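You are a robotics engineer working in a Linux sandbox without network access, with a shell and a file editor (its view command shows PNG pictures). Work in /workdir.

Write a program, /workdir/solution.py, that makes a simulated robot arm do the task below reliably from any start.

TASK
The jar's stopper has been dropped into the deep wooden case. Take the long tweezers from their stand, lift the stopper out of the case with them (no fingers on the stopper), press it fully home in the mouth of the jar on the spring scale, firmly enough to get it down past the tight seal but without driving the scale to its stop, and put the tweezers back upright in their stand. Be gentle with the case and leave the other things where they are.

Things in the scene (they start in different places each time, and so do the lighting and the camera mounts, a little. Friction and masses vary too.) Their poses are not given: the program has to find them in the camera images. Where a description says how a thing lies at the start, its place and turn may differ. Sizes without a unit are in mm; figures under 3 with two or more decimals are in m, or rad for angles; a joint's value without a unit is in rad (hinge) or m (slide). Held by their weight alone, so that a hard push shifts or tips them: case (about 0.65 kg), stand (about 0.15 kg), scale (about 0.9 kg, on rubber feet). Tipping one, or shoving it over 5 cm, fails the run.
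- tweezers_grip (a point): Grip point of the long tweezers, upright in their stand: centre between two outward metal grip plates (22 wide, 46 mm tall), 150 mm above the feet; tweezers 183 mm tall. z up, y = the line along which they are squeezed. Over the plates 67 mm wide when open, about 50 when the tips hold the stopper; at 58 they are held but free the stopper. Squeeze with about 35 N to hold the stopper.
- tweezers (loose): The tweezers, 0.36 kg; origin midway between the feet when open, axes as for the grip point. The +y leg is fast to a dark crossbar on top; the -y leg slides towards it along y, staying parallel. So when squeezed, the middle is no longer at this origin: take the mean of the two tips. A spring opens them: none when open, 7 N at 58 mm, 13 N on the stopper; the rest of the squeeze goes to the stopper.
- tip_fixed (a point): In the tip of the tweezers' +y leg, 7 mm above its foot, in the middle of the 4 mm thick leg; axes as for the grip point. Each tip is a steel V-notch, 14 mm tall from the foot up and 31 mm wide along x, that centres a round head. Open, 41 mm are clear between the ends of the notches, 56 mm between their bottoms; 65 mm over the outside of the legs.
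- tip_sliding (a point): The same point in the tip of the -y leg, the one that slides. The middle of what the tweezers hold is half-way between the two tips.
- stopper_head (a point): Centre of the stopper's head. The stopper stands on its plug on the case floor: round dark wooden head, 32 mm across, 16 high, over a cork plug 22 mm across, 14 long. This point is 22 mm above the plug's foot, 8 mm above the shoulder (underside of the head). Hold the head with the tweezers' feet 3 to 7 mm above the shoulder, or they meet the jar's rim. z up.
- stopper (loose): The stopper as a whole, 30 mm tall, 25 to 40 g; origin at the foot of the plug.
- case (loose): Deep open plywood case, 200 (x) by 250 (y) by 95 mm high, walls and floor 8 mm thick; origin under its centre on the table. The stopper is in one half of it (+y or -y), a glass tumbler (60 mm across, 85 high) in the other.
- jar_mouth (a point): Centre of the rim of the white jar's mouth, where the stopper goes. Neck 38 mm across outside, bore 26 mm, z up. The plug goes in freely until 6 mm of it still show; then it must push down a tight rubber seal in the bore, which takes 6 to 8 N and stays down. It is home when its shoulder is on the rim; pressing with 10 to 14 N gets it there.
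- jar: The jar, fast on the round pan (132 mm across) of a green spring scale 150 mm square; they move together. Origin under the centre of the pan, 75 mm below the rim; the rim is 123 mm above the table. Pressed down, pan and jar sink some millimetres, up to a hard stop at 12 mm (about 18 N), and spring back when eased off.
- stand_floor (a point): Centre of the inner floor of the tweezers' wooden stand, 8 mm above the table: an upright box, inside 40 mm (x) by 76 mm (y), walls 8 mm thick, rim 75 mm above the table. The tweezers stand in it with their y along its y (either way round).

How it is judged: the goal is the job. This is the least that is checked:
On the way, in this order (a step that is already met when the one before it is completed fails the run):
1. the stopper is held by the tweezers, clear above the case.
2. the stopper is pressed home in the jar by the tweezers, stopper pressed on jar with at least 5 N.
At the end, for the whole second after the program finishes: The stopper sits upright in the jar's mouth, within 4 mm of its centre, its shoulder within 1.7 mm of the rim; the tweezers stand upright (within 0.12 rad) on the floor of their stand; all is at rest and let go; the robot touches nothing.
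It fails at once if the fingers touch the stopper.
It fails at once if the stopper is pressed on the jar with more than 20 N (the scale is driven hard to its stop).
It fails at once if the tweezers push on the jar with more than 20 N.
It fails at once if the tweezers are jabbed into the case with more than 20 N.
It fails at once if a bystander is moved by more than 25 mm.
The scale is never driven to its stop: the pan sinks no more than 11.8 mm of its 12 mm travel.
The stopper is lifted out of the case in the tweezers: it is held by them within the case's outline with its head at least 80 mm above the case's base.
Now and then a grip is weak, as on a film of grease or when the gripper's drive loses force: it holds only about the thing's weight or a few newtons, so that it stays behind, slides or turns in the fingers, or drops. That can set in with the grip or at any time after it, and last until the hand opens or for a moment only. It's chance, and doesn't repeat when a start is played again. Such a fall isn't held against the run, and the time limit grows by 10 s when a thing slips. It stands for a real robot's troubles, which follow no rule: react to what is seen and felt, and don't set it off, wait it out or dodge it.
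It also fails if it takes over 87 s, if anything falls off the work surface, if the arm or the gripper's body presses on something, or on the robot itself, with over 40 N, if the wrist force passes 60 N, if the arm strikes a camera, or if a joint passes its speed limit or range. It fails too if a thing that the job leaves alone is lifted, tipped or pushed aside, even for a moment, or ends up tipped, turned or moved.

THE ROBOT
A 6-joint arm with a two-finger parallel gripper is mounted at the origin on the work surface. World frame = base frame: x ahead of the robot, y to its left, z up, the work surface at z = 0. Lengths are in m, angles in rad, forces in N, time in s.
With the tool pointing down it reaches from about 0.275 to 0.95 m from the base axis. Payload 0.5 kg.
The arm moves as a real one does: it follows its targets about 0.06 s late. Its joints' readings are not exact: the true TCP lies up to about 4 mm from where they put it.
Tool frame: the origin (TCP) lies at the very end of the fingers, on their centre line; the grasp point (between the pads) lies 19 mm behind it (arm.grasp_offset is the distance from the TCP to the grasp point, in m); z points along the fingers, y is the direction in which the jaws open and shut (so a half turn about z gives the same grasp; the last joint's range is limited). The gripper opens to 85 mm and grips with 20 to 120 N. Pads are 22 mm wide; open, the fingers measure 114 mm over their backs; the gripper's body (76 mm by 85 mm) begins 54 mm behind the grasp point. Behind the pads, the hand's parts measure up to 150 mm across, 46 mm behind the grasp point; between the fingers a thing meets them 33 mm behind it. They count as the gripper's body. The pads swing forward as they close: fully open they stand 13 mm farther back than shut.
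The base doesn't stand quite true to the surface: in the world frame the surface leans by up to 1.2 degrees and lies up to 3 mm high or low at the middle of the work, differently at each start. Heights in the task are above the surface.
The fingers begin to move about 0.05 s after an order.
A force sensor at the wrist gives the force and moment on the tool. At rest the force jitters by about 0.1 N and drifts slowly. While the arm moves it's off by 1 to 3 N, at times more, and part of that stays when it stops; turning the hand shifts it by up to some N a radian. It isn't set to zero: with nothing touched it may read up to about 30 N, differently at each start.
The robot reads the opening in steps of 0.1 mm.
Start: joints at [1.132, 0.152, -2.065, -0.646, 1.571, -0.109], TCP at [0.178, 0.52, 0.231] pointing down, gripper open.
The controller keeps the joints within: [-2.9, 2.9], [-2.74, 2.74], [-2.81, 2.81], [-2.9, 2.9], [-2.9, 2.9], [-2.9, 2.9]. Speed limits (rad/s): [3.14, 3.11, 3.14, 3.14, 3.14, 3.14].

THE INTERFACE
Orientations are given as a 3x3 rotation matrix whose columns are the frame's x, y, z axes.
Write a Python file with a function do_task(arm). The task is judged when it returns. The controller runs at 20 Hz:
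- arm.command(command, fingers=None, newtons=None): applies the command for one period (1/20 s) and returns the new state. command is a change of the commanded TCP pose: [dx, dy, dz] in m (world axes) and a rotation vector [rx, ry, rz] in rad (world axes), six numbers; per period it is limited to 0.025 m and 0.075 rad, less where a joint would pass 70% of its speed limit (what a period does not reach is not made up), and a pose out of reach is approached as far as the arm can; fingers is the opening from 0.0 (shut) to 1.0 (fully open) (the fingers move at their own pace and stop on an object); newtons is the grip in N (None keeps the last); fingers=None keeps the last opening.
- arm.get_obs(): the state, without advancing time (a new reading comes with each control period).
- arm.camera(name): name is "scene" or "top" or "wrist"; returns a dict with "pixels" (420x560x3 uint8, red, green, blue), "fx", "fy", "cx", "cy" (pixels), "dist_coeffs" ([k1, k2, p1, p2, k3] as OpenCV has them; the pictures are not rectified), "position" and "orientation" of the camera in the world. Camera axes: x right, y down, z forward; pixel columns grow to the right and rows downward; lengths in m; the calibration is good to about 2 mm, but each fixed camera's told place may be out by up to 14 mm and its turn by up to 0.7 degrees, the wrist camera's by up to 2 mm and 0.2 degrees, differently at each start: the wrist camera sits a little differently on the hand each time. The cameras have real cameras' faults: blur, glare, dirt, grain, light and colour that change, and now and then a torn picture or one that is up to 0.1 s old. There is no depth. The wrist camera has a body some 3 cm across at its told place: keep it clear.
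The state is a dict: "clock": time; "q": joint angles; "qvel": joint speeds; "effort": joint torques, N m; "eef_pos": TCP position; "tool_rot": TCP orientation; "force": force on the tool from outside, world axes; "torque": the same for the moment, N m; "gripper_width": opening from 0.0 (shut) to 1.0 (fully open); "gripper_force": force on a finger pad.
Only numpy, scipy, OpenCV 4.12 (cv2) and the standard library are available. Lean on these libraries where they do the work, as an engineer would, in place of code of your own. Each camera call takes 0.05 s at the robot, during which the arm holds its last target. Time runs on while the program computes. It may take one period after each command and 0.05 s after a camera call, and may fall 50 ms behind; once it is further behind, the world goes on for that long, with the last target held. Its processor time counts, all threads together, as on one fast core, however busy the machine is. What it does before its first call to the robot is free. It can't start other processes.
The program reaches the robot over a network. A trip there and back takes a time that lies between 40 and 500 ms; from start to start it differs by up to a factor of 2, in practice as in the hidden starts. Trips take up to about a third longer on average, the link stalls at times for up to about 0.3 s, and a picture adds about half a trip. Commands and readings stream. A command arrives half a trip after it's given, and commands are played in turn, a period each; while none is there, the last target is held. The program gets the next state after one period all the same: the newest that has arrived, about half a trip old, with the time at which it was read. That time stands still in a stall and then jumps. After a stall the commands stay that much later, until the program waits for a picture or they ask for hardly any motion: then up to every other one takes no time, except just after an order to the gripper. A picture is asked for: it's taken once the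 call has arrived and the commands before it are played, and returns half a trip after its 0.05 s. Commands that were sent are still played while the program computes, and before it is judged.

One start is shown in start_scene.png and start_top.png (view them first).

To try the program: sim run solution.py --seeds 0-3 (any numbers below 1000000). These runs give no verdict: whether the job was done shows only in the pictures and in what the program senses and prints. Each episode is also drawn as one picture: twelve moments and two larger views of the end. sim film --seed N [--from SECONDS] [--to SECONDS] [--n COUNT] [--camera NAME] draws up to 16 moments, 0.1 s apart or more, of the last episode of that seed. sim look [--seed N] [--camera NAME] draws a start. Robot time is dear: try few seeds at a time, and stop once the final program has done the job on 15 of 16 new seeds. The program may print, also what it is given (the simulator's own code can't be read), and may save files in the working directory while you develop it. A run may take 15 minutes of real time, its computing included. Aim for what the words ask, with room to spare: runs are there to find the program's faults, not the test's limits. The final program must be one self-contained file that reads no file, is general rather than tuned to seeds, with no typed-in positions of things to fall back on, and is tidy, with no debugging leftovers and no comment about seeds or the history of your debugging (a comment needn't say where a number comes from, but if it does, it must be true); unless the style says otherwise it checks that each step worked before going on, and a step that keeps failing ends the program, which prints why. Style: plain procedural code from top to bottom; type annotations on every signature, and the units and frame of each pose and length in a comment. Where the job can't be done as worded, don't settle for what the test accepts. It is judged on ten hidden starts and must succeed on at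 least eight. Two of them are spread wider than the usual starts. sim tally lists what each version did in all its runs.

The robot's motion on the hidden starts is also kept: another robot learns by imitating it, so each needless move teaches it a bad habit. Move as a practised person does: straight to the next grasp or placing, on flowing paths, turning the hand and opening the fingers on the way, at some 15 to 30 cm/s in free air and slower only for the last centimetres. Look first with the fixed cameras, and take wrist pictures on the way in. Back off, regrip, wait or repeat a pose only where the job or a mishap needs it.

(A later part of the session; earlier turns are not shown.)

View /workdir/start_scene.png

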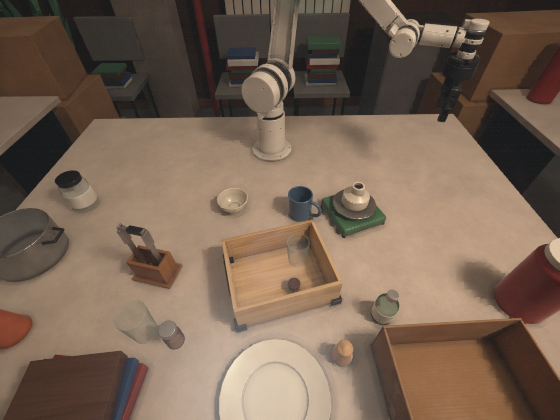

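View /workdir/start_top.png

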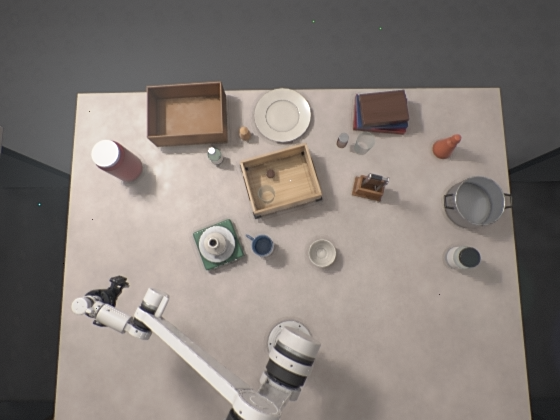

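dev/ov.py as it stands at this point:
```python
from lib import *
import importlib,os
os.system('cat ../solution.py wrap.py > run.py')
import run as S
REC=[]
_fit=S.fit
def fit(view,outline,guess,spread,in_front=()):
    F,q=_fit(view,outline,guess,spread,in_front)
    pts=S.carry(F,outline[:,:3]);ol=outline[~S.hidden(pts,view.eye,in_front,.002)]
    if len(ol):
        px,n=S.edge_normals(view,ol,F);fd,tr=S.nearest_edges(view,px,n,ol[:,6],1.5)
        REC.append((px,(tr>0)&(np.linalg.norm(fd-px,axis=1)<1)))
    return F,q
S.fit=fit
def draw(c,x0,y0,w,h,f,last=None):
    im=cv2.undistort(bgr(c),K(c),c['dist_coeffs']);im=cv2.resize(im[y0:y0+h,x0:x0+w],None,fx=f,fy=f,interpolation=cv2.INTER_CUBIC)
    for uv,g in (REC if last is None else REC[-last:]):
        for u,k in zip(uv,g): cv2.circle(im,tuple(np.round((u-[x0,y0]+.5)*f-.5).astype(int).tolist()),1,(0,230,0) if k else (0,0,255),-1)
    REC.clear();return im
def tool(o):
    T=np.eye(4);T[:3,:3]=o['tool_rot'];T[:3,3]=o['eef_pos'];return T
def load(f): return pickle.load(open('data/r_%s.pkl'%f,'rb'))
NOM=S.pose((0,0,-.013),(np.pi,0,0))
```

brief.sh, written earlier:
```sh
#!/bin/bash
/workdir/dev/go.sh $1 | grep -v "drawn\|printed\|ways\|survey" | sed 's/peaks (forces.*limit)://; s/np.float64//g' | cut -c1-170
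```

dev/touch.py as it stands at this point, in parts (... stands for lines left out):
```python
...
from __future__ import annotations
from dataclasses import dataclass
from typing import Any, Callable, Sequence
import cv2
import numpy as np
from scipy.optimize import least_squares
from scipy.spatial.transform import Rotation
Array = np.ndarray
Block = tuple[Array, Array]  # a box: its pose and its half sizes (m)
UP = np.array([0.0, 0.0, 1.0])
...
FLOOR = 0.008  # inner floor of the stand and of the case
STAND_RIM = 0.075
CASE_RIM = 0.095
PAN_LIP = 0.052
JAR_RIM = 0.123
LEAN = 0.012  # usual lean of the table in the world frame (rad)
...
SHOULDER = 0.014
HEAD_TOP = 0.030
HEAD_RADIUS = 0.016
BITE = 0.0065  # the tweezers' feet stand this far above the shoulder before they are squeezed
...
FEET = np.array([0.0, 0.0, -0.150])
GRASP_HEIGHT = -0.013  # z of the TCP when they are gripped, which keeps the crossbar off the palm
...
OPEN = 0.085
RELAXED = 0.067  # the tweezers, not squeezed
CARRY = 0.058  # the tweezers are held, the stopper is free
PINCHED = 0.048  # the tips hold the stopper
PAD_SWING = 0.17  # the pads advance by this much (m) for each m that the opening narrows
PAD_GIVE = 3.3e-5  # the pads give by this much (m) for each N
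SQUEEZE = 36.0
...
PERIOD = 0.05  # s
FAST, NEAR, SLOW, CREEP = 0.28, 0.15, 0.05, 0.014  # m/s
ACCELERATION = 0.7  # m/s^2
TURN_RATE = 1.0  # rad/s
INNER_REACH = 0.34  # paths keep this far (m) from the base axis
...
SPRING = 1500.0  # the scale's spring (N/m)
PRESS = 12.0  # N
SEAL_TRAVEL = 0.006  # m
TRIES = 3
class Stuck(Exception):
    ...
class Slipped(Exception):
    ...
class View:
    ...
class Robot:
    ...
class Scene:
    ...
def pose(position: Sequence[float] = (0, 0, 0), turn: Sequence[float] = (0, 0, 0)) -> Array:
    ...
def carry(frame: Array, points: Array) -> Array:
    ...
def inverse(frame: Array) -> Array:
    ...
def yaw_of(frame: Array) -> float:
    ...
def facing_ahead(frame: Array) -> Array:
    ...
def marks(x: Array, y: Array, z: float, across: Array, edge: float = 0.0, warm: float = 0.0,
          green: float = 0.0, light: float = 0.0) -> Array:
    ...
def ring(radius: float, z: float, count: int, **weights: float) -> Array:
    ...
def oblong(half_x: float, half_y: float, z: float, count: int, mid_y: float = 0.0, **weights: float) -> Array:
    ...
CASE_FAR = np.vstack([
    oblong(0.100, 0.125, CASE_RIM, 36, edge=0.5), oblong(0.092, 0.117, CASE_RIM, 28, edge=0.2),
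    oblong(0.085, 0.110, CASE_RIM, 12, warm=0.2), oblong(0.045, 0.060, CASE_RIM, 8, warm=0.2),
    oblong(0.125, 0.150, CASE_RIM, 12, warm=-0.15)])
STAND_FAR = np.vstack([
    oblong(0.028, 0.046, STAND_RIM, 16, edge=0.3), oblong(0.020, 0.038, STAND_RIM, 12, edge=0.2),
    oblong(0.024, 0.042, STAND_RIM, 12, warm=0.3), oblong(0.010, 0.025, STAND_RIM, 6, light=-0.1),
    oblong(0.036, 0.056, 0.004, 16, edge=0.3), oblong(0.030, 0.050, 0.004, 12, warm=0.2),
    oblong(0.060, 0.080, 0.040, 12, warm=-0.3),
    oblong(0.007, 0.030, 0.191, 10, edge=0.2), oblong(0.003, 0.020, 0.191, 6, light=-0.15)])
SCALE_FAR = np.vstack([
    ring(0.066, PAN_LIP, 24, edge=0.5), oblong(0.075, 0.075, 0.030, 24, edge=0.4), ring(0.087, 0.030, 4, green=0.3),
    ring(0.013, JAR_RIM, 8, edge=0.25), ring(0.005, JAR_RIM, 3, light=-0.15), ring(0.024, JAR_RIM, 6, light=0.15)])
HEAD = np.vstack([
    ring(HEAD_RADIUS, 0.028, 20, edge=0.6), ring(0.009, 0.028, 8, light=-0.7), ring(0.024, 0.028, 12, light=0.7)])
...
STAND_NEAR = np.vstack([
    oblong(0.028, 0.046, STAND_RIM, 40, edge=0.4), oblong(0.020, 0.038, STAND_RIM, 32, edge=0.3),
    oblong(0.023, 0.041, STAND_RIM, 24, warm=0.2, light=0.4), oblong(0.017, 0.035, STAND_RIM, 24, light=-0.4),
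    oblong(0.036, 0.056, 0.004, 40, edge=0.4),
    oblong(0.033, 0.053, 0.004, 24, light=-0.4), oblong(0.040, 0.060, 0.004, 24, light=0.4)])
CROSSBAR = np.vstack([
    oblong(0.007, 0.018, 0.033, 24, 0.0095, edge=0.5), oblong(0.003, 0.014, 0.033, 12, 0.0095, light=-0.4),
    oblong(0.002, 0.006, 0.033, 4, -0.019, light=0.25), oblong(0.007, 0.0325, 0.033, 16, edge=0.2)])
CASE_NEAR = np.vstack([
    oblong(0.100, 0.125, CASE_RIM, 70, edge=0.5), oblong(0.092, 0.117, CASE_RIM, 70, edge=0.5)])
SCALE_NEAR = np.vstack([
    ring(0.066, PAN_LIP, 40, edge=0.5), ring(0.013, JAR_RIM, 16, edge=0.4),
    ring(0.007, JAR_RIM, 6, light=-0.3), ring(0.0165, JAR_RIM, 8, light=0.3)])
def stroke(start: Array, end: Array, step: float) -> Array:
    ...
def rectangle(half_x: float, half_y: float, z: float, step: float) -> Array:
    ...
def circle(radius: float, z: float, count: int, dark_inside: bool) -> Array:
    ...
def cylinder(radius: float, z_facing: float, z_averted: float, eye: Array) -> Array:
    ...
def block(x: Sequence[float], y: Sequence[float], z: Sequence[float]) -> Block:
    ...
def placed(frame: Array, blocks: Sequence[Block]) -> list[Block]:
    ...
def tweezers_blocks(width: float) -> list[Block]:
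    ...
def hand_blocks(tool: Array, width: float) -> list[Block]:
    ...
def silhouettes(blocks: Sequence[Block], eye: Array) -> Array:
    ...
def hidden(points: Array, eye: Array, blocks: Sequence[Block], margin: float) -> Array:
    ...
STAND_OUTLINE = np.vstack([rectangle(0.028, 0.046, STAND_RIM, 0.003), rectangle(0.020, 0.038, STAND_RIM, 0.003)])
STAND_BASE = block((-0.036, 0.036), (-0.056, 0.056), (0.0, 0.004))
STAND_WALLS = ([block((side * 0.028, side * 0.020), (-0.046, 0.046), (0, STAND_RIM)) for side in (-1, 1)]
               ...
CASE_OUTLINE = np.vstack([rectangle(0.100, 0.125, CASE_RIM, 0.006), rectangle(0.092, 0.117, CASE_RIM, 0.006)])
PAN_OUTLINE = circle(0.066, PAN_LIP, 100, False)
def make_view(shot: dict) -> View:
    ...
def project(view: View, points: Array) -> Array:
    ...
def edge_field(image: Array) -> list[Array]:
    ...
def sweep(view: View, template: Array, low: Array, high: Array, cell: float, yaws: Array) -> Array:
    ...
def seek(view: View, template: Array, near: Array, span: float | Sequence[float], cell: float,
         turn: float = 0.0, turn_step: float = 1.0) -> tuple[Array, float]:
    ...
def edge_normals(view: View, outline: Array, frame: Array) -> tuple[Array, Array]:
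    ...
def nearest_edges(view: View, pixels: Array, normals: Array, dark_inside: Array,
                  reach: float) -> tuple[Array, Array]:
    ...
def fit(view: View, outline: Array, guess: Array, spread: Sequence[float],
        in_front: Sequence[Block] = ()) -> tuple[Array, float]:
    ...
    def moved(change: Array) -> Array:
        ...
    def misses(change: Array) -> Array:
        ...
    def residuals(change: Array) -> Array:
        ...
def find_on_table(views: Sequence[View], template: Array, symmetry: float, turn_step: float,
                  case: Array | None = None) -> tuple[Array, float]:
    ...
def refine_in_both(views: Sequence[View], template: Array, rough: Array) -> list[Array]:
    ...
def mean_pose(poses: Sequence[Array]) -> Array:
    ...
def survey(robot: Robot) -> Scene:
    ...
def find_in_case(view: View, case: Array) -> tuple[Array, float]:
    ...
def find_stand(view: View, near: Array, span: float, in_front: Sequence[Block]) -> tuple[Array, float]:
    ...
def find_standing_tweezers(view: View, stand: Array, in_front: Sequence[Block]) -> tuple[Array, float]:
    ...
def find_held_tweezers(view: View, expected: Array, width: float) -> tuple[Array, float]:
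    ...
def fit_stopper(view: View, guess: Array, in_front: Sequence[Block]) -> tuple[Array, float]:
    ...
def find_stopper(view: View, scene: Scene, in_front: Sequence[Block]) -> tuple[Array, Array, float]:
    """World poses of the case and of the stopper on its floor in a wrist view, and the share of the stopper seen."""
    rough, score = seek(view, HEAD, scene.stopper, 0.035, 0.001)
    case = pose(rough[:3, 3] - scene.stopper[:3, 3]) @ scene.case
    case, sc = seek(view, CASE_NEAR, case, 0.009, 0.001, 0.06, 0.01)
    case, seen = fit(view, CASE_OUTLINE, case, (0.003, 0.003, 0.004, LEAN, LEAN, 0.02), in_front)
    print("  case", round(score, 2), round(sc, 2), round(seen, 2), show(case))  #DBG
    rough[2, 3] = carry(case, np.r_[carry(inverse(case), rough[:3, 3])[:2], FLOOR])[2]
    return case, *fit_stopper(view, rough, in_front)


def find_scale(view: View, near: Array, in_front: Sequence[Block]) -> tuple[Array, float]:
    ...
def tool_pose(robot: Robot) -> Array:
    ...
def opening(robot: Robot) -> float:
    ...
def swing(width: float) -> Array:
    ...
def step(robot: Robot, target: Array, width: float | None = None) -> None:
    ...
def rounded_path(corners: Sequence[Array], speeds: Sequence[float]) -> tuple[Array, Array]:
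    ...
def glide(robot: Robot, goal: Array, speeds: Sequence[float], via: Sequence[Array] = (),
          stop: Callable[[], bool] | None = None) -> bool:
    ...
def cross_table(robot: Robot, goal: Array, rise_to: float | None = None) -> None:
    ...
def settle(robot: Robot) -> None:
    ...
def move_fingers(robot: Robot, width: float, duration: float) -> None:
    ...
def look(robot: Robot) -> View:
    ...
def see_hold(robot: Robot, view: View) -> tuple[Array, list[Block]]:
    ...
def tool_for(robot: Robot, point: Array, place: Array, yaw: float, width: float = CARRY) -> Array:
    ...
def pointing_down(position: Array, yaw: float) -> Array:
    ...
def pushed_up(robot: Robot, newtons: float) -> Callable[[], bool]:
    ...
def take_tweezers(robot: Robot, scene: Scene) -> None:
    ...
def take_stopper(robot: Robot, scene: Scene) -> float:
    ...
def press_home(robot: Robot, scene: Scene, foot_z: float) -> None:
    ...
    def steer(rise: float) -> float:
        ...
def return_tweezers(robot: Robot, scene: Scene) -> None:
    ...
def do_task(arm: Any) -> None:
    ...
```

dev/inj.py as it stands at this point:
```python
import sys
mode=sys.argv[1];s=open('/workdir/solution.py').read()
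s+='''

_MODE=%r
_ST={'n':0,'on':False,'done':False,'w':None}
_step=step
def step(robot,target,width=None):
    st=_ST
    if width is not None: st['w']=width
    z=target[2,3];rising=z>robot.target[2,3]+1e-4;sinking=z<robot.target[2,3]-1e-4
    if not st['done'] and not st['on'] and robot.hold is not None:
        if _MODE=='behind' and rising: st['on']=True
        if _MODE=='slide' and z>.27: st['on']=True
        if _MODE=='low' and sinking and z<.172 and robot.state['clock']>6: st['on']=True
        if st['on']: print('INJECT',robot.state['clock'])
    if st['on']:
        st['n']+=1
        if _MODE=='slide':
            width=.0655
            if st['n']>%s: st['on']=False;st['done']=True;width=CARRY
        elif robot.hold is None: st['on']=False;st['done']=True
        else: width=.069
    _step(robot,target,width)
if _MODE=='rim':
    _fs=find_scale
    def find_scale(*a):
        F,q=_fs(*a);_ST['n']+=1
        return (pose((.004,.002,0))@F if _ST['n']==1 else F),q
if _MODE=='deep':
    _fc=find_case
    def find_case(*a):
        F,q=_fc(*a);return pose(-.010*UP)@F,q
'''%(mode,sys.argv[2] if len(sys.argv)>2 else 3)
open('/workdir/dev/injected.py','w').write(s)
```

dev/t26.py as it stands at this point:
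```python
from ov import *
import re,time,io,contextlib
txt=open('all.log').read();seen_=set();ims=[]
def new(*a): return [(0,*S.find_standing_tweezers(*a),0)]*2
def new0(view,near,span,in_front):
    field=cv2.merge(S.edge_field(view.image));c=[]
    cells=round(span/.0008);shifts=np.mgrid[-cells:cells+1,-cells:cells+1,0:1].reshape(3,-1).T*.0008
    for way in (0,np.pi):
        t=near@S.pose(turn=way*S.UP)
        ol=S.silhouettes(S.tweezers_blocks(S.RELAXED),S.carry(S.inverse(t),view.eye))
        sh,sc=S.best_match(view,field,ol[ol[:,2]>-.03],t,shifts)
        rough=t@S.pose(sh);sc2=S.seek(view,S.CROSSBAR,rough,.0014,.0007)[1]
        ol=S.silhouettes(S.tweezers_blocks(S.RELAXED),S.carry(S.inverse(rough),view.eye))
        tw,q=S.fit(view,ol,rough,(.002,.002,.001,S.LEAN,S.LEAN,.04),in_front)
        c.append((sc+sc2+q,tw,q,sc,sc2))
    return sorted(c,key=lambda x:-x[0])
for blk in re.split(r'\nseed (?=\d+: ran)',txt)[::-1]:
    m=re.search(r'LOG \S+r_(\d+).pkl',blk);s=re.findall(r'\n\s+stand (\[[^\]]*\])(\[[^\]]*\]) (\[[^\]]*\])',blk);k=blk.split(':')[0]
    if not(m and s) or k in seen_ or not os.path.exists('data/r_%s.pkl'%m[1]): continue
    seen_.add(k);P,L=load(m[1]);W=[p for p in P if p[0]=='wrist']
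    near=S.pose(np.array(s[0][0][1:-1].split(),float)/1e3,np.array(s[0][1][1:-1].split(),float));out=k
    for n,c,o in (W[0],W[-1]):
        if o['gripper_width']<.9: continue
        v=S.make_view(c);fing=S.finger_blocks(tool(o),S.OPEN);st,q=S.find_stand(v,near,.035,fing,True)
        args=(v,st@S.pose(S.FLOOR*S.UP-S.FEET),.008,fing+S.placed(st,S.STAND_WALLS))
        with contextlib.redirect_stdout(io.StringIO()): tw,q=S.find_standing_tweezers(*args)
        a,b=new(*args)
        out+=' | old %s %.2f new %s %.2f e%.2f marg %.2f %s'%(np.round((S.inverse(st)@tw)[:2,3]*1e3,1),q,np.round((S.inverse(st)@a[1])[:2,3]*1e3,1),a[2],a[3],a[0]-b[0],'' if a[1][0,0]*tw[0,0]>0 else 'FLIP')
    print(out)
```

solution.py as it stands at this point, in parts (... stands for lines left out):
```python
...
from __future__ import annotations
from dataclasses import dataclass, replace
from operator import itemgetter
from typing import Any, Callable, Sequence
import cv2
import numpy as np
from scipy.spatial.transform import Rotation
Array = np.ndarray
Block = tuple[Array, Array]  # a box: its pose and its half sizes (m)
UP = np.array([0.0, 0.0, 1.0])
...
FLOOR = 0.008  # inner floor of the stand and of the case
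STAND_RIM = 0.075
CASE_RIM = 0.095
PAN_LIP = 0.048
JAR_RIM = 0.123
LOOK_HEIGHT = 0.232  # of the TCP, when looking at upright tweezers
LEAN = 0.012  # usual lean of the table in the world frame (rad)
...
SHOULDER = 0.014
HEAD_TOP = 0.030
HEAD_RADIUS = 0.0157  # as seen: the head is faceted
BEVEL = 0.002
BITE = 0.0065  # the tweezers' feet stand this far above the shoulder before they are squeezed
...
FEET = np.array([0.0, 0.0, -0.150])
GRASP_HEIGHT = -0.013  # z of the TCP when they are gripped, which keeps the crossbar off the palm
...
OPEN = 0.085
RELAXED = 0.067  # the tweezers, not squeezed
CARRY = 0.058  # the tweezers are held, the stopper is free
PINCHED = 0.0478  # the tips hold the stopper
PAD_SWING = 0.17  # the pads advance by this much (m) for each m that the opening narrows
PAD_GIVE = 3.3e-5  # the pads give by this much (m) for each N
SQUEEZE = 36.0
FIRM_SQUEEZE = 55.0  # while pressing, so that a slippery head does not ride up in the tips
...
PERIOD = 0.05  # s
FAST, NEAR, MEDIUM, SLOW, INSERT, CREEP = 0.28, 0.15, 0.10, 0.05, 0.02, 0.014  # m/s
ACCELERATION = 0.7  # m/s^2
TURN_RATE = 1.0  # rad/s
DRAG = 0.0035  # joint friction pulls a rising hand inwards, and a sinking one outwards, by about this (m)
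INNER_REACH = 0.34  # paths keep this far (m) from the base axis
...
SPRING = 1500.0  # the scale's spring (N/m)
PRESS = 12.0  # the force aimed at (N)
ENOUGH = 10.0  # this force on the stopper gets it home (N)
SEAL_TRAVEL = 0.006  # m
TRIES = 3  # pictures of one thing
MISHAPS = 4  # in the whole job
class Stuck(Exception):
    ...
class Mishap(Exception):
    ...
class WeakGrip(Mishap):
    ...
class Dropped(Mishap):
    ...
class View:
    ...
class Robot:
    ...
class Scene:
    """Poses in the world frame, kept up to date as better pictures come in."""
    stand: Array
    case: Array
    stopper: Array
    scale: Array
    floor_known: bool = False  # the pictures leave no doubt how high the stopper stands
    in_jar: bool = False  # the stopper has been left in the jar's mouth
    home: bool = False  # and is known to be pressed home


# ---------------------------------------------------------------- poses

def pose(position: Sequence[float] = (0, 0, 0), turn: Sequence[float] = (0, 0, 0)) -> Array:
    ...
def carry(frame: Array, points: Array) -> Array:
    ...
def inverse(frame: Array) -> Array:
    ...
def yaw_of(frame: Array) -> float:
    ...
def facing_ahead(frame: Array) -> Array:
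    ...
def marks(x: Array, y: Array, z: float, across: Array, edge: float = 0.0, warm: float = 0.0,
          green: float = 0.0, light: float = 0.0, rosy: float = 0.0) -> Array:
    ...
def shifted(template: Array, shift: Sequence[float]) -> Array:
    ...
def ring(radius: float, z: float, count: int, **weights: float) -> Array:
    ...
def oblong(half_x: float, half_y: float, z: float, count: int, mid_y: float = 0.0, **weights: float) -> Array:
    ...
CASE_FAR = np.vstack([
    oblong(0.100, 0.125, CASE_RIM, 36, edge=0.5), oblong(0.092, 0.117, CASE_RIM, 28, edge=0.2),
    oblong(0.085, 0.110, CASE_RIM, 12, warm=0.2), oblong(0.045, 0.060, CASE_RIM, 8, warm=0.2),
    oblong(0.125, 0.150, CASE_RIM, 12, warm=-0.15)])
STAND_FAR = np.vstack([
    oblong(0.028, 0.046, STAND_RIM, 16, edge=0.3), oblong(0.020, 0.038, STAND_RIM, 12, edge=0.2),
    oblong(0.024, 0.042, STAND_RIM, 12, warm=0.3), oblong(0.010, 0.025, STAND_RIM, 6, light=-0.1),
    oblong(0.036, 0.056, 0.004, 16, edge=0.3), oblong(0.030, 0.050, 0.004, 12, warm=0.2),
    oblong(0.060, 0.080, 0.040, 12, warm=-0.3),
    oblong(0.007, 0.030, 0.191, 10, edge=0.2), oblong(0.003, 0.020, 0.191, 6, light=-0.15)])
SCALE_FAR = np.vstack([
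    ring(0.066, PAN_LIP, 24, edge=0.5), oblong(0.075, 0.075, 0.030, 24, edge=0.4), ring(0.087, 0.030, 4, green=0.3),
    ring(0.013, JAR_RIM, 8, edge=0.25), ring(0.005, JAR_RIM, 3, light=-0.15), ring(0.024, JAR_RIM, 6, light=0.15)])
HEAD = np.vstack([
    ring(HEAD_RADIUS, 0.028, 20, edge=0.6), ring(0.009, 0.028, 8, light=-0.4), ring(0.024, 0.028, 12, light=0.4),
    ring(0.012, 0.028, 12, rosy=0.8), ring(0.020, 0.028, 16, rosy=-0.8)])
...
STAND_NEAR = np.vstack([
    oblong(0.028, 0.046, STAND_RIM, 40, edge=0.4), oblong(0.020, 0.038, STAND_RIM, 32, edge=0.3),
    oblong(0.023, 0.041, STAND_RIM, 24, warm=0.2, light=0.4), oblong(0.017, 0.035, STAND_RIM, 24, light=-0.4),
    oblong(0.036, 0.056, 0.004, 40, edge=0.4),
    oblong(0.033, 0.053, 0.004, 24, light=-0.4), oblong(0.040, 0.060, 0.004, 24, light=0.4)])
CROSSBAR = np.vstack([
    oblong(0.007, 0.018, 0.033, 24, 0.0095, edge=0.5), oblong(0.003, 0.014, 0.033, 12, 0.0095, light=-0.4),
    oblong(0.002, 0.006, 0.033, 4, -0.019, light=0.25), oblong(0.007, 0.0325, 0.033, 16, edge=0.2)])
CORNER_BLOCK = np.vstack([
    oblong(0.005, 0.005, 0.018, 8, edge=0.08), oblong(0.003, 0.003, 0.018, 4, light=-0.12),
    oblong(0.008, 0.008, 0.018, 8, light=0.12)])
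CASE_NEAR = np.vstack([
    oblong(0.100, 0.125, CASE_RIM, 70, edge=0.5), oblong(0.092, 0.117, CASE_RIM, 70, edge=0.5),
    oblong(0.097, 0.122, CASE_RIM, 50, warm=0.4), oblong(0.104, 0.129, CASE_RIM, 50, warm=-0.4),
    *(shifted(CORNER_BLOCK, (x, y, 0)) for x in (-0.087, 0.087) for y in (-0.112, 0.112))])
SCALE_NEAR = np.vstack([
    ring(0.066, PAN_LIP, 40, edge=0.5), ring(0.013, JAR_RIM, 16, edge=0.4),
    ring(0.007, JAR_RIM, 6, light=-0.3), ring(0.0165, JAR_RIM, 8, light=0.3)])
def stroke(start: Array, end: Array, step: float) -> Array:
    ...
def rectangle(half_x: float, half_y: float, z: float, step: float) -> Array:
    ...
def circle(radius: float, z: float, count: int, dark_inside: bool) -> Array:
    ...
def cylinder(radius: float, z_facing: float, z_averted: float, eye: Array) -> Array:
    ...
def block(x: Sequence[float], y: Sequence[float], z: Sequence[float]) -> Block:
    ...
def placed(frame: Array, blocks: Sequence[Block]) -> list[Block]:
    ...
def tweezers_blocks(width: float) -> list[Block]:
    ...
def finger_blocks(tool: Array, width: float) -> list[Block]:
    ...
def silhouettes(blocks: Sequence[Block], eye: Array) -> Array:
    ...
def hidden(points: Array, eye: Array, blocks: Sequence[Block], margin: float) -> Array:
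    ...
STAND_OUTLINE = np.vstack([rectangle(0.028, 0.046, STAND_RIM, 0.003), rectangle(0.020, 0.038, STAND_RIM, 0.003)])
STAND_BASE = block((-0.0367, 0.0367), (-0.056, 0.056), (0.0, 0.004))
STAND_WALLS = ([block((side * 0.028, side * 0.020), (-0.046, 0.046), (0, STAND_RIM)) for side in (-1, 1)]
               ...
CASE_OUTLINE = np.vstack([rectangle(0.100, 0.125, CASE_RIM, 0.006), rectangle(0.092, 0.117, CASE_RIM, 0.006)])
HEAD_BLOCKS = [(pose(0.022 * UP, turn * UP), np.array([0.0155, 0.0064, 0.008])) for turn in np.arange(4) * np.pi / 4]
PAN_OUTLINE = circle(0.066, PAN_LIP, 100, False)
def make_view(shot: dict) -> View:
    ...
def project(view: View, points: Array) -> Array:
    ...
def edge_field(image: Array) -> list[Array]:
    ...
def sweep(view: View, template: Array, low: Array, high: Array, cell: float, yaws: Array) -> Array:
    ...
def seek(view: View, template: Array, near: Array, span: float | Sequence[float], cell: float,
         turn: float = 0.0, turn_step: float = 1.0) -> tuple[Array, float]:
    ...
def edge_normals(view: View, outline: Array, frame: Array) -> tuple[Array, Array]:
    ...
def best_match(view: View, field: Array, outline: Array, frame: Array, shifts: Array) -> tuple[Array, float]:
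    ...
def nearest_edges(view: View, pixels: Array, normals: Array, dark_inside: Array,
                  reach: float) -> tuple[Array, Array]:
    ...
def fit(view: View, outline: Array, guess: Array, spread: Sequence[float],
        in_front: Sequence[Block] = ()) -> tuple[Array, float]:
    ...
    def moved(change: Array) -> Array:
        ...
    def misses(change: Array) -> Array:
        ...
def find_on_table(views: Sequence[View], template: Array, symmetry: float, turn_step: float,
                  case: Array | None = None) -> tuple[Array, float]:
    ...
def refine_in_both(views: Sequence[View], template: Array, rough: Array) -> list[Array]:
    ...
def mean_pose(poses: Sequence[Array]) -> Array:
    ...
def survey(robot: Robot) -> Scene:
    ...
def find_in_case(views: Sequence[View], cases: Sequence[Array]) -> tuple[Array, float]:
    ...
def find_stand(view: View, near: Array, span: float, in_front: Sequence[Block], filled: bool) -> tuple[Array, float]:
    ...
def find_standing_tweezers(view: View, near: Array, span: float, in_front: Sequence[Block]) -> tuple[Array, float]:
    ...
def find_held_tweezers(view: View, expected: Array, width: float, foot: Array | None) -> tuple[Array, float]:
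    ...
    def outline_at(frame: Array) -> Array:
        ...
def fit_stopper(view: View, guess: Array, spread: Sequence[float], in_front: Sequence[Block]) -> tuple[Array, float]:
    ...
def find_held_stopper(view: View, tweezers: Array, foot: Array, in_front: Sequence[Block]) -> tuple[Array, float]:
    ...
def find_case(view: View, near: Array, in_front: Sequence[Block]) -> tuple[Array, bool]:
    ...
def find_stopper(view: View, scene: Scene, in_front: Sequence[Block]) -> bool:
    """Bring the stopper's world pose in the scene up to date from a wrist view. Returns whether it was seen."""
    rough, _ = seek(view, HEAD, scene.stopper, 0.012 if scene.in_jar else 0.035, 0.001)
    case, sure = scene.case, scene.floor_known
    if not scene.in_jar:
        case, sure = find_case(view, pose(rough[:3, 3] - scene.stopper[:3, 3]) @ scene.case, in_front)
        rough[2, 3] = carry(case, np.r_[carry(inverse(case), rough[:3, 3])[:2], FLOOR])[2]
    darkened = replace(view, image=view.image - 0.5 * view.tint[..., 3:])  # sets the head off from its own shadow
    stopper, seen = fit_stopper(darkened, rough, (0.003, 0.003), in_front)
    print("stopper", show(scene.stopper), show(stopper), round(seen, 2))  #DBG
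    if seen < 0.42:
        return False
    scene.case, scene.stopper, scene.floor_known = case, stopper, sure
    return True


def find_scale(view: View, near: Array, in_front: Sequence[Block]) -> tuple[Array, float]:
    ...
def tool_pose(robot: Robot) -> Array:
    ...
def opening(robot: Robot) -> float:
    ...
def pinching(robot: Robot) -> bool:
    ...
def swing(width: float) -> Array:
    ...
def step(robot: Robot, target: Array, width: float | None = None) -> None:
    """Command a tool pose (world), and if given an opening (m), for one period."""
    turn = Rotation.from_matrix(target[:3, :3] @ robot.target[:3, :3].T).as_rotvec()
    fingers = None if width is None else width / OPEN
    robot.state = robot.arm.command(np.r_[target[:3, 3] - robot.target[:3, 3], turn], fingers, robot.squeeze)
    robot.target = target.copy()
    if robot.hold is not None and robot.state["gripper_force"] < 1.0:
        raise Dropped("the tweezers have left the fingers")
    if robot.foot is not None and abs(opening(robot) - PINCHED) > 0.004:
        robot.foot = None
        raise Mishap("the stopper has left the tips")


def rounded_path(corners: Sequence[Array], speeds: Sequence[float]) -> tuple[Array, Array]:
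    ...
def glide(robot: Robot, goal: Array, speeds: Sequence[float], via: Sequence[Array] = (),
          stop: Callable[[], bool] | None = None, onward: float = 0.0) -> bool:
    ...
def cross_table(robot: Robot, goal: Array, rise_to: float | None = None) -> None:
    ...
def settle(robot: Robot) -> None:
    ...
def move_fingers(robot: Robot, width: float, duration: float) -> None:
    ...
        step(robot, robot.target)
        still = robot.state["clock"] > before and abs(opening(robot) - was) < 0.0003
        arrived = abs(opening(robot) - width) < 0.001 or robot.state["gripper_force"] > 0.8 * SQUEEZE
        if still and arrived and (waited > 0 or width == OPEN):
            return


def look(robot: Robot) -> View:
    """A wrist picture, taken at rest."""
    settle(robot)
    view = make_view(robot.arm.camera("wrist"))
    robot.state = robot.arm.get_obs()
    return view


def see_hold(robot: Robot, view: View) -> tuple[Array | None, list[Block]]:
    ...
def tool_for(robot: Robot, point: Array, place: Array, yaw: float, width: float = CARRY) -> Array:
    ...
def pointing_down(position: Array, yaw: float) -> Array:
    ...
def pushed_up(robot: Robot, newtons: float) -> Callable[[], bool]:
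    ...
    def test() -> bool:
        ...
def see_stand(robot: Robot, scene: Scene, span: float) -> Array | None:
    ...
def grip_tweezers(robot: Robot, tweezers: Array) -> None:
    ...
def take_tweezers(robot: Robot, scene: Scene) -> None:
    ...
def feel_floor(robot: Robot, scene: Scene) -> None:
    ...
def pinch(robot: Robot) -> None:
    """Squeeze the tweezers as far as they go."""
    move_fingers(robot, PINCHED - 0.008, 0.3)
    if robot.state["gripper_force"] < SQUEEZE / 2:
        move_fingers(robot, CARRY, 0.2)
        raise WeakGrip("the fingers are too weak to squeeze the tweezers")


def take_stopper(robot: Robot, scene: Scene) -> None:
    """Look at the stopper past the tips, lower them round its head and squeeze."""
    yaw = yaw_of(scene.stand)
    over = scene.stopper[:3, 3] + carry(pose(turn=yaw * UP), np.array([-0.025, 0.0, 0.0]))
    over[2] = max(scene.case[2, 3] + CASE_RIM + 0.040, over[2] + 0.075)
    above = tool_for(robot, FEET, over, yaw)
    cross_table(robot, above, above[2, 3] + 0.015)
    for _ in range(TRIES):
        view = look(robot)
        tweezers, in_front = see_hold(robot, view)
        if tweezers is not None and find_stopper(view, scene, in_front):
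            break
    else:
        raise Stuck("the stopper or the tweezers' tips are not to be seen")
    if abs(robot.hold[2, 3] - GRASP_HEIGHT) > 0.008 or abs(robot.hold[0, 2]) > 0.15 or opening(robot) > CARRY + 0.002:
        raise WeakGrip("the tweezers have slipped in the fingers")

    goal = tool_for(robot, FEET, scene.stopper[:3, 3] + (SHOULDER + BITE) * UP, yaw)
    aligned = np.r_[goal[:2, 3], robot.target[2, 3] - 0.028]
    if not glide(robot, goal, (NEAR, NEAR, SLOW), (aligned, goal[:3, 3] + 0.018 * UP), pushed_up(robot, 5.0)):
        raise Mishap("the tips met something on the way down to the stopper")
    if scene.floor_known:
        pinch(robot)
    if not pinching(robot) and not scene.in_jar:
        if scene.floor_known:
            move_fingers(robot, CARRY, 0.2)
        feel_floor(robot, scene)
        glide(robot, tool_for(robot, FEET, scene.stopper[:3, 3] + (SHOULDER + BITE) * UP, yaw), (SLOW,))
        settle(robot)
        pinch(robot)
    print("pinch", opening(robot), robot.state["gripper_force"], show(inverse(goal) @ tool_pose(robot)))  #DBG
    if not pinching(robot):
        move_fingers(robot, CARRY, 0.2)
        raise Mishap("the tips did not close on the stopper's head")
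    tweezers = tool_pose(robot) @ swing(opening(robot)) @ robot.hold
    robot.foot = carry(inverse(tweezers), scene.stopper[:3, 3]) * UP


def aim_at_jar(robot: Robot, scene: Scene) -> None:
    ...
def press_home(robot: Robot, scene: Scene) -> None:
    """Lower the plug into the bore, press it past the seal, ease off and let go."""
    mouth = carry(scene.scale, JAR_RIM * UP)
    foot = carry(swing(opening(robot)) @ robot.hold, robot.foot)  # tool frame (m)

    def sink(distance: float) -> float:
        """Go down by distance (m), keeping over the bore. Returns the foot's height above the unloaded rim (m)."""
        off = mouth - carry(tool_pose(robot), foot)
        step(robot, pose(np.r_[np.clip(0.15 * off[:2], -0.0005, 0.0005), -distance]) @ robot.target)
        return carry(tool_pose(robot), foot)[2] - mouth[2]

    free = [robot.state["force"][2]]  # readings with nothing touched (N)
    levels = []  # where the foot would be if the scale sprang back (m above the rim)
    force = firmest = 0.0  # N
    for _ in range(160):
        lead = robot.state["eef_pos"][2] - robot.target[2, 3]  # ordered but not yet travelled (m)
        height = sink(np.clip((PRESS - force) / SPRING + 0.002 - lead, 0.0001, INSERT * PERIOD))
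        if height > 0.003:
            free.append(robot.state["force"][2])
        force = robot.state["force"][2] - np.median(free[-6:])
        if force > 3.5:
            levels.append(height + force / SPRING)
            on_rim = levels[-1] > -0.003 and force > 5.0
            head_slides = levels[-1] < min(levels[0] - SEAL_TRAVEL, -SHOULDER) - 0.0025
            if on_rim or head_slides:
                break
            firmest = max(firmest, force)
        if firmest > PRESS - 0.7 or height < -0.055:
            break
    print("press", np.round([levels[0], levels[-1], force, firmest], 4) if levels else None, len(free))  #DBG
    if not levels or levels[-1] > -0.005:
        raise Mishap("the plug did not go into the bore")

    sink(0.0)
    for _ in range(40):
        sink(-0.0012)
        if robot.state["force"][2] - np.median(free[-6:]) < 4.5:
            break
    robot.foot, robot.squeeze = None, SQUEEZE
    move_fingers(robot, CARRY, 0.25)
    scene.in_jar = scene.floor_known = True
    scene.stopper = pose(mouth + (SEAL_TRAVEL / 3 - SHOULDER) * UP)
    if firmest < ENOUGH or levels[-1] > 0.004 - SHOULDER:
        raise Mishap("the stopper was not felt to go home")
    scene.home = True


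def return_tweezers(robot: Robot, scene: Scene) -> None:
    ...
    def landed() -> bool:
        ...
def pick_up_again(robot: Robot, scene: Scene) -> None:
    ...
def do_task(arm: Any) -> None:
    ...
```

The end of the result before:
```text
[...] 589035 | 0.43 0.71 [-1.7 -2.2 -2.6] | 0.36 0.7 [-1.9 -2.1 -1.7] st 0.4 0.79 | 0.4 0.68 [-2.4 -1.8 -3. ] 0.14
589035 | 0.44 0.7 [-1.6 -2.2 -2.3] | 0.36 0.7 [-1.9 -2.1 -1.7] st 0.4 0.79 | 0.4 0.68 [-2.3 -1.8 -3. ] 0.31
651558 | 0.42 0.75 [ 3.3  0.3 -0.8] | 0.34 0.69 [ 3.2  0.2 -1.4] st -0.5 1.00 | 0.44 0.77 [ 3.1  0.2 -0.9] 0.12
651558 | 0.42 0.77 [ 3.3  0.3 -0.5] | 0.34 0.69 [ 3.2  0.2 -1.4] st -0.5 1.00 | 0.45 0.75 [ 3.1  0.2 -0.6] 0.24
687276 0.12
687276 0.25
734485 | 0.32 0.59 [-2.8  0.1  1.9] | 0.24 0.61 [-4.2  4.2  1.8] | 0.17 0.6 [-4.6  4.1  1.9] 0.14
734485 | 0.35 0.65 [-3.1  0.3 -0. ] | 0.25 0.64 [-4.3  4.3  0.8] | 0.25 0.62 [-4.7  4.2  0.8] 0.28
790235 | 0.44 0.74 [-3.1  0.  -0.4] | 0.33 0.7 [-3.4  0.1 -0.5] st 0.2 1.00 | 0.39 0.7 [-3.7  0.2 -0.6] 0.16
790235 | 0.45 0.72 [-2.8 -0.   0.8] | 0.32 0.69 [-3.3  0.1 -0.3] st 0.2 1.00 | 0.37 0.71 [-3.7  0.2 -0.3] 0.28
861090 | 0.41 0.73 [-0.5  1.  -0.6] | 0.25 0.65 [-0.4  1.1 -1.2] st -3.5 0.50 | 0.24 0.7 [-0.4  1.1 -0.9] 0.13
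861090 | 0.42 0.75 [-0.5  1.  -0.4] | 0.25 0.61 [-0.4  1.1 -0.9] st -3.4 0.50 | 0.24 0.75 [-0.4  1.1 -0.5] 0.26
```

```bash
cd /workdir; python3 - <<'E'
s=open('solution.py').read()
def rep(a,b,n=1):
    global s
    assert s.count(a)==n,(a,s.count(a))
    s=s.replace(a,b)
rep('''        robot.foot = None
        raise Mishap("the stopper has left the tips")
''','''        open_tips(robot)
        raise Mishap("the stopper has left the tips")
''')
rep('''def look(robot: Robot)''','''def open_tips(robot: Robot) -> None:
    """Ease the squeeze until the tweezers are merely held."""
    robot.foot, robot.squeeze = None, SQUEEZE
    move_fingers(robot, CARRY, 0.25)


def look(robot: Robot)''')
rep("move_fingers(robot, CARRY, 0.2)","open_tips(robot)",3)
rep('''    robot.foot, robot.squeeze = None, SQUEEZE
    move_fingers(robot, CARRY, 0.25)
    scene.in_jar = scene.floor_known = True
    scene.stopper = pose(mouth + (SEAL_TRAVEL / 3 - SHOULDER) * UP)
''','''    open_tips(robot)
''')
rep('''robot.foot)  # tool frame (m)
''','''robot.foot)  # tool frame (m)
    scene.in_jar = scene.floor_known = True
    scene.stopper = pose(mouth + (SEAL_TRAVEL / 3 - SHOULDER) * UP)  # between resting on the seal and home
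''')
rep("in_jar: bool = False  # the stopper has been left in the jar's mouth","in_jar: bool = False  # the stopper has been brought to the jar's mouth")
rep("    rough, _ = seek(view, HEAD,","    rough, score = seek(view, HEAD,")
rep("    if seen < 0.42:\n        return False","    if score < 0.4 or seen < 0.42:\n        return False")
rep('show(stopper), round(seen, 2))','show(stopper), round(score, 2), round(seen, 2))')
open('solution.py','w').write(s)
E
sed -i "s/width=.0655/width=.0645/; s/_MODE=='slide' and z>.27/_MODE=='slide' and z>.262/" dev/inj.py
dev/brief.sh 32; dev/brief.sh 25; python3 dev/inj.py slide 5; SRC=dev/injected.py dev/brief.sh 31
```

```text
seed 32: ran (25.07 s, 0.8 s of it while the program computed)
   {'wrist_N': 11.83, 'joint_speed': 0.2}
    stand [457. 443.   0.][0.    0.    0.104] [462.2 427.9   4. ][-0.001 -0.019  0.14 ] 0.97 [  1.1   0.4 158.6][ 0.001  0.002 -0.012] 0.76
      held 0.37 0.65 [ 1.2  0.5 -0.9][0.002 0.007 0.001]
      case 0.26 0.93 [625.6 -46.5   5.6][-0.004 -0.006  0.077]
    stopper [595.8   7.8   8. ][0.    0.    0.075] [597.6  11.5  13.2][0.    0.    0.075] 0.79 0.58
    pinch 0.04778114754098361 37.32145071029663 [-0.  -0.5  0.3][-0.     0.001 -0.   ]
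      held 0.32 0.66 [ 0.2 -0.2  0.1][0.002 0.004 0.003]
      scale 1.0 0.94 [ 449.  -360.6    3.7][-0.  0. -0.] [ 448.4 -359.9    3.7][-0. -0. -0.]
    jar [ 448.2 -364.6    0. ][0. 0. 0.] 0.94 [   0.3607   -0.0283 -168.435 ] 1.0
    press [-0.0071 -0.0135 11.4075 11.4075] 9
      held 0.42 0.73 [0.3 0.2 0.4][-0.002  0.    -0.001]
    stand again [462.2 427.7   4.7][-0.007 -0.016  0.141] 0.89
    placed at [-0.0003  0.0009 -0.0003]
    stand [462.2 427.7   4.7][-0.007 -0.016  0.141] [462.2 427.9   4.7][-0.008 -0.02   0.139] 0.98 [  1.7   0.6 158.2][ 0.005  0.006 -0.004] 0.72
    Done: the stopper is home and the tweezers are back in their stand.
    LOG /workdir/dev/data/r_221291312.pkl clock 23.5
1 run
seed 25: ran (26.58 s, 0.82 s of it while the program computed)
   {'wrist_N': 8.62, 'joint_speed': 0.26}
    stand [ 520.5 -424.     0. ][0.    0.    0.194] [ 526.3 -426.4    3.1][-0.001  0.007  0.233] 0.91 [  1.4   0.8 158.9][-0.007  0.008 -0.003] 0.65
      held 0.43 0.78 [1.4 1.4 0. ][-0.004  0.009  0.002]
      case 0.21 0.89 [449.9 -61.5   2.1][-0.002  0.002 -0.26 ]
    stopper [492. -71.   8.][ 0.     0.    -0.254] [492.6 -63.3   9.9][-0.    -0.    -0.254] 1.18 0.85
    pinch 0.04778114754098361 37.27882504463196 [-0.1 -0.6  0.3][0.001 0.    0.   ]
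      held 0.37 0.65 [-0.1 -0.2 -0.4][ 0.001  0.    -0.002]
      scale 1.0 1.0 [320.6 326.2   2.4][0.    0.    0.307] [321.5 326.5   2.4][0.    0.    0.307]
    jar [322.8 317.6   0. ][0.    0.    0.307] 1.0 [  -0.0752   -0.0069 -168.5028] 0.94
    press [-0.0082 -0.0143 11.56   11.56  ] 9
      held 0.42 0.66 [0.5 0.1 0.8][ 0.002  0.003 -0.001]
    stand again [ 526.2 -426.4    3.2][0.001 0.006 0.233] 0.94
    placed at [0.0001 0.0006 0.0016]
    stand [ 526.2 -426.4    3.2][0.001 0.006 0.233] [ 526.3 -426.7    2.6][-0.002  0.007  0.234] 0.85 [  0.9   1.7 158.1][-0.003  0.007  0.007] 0.69
    Done: the stopper is home and the tweezers are back in their stand.
    LOG /workdir/dev/data/r_221350243.pkl clock 24.9583
1 run
seed 31: ran (38.02 s, 1.24 s of it while the program computed)
   {'wrist_N': 8.19, 'joint_speed': 0.23}
    stand [ 606.  -344.5    0. ][ 0.     0.    -0.254] [ 599.3 -346.3    2.9][ 0.001 -0.019 -0.259] 0.91 [  0.8   0.7 158.5][-0.003  0.001  0.004] 0.7
    INJECT 7.25
      held 0.25 0.66 [  2.7  -1.8 -16.6][-0.023 -0.009  0.003]
      case 0.19 0.95 [625.3 -55.7   6.2][ 0.002 -0.016  0.064]
    stopper [648.6  18.4   8. ][0.   0.   0.06] [650.6  16.5  14.8][ 0.   -0.    0.06] 0.96 1.0
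    Mishap at 9.4 s: the tweezers have slipped in the fingers
      held 0.31 0.69 [0.2 0.1 0.3][-0.002  0.006 -0.007]
    stand again [ 599.6 -347.     5.9][-0.011 -0.02  -0.256] 0.87
    placed at [-0.0001  0.0008 -0.0025]
    stand [ 599.6 -347.     5.9][-0.011 -0.02  -0.256] [ 599.9 -346.6    6.4][-0.01  -0.016 -0.251] 0.86 [  0.8  -1.7 158.3][0.008 0.004 0.003] 0.66
    stand [ 599.9 -346.6    6.4][-0.01  -0.016 -0.251] [ 600.1 -346.7    6.2][-0.012 -0.017 -0.253] 0.85 [  0.9  -1.7 158.3][ 0.011  0.001 -0.   ] 0.7
      held 0.31 0.65 [ 0.8 -1.2 -3.2][ 0.002  0.008 -0.004]
      case 0.32 0.97 [625.3 -55.8   6.1][ 0.001 -0.016  0.065]
    stopper [650.7  16.5  14.8][ 0.   -0.    0.06] [650.5  16.4  14.6][-0.   -0.    0.06] 0.95 1.0
    pinch 0.04765573770491803 37.352914810180664 [-0.5 -0.3  0.8][-0.001 -0.    -0.   ]
      held 0.26 0.62 [0.7 0.3 0.9][-0.004  0.003  0.008]
      scale 0.99 0.94 [575.6 322.5   7.5][-0.     0.     0.389] [573.6 322.2   7.5][ 0.    -0.     0.389]
    jar [572.  325.7   0. ][0.    0.    0.389] 0.94 [   0.3719    0.0657 -167.9434] 1.0
    press [-0.0068 -0.0129 11.4678 11.4678] 8
      held 0.31 0.67 [-0.5 -0.2 -0.9][ 0.002 -0.004 -0.01 ]
    stand again [ 599.3 -346.6    3.3][-0.001 -0.022 -0.257] 0.92
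    placed at [-0.0001  0.0002  0.0002]
    stand [ 599.3 -346.6    3.3][-0.001 -0.022 -0.257] [ 600.2 -346.7    7. ][-0.014 -0.017 -0.255] 0.77 [  0.1  -5.  158.1][0.01  0.007 0.008] 0.66
    Done: the stopper is home and the tweezers are back in their stand.
    LOG /workdir/dev/data/r_221427729.pkl clock 36.4
1 run
```

```bash
cd /workdir/dev; cat > t27.py <<'E'
from ov import *
import re
txt=open('all.log').read()
for name,pat in (('stand',r'\n\s+stand (\[[^\]]*\])(\[[^\]]*\])'),('case',r'\n\s+case \S+ \S+ (\[[^\]]*\])(\[[^\]]*\])'),('jar',r'\n\s+jar (\[[^\]]*\])(\[[^\]]*\])')):
    A=np.array([np.r_[np.array(a[1:-1].split(),float),np.array(b[1:-1].split(),float)] for a,b in re.findall(pat,txt)]);A[:,1]=abs(A[:,1])
    print(name,A.min(0)[[0,1,5]],A.max(0)[[0,1,5]])
im=np.full((800,1800,3),255,np.uint8)
for r,f in enumerate(('221291312','221350243')):
    P,L=load(f);t=np.array([o['clock'] for c,_,o in L]);p=np.array([o['eef_pos'] for c,_,o in L]);w=np.array([o['gripper_width'] for c,_,o in L])
    k=np.r_[True,np.diff(t)>0];t,p,w=t[k],p[k],w[k];v=np.linalg.norm(np.diff(p,axis=0),axis=1)/np.diff(t);b=390+400*r
    for s in range(25): cv2.line(im,(s*70,b),(s*70,b-380),(230,230,230))
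    for s in (0,.1,.2,.3): cv2.line(im,(0,int(b-s*1000)),(1800,int(b-s*1000)),(200,200,200))
    for tt,y,c in ((t[1:],v,(0,0,220)),(t,p[:,2],(200,0,0)),(t,w*.1,(0,150,0))): cv2.polylines(im,[np.c_[tt*70,b-y*1000].astype(np.int32)],False,c,1)
cv2.imwrite('../m.png',im)
E
python3 t27.py
```

View /workdir/m.png

```text
stand [350.5   205.5    -0.404] [612.    443.      0.404]
case [449.9     0.4    -0.543] [625.6    99.6     0.207]
jar [321.4   230.     -0.105] [592.6   441.      1.459]
```

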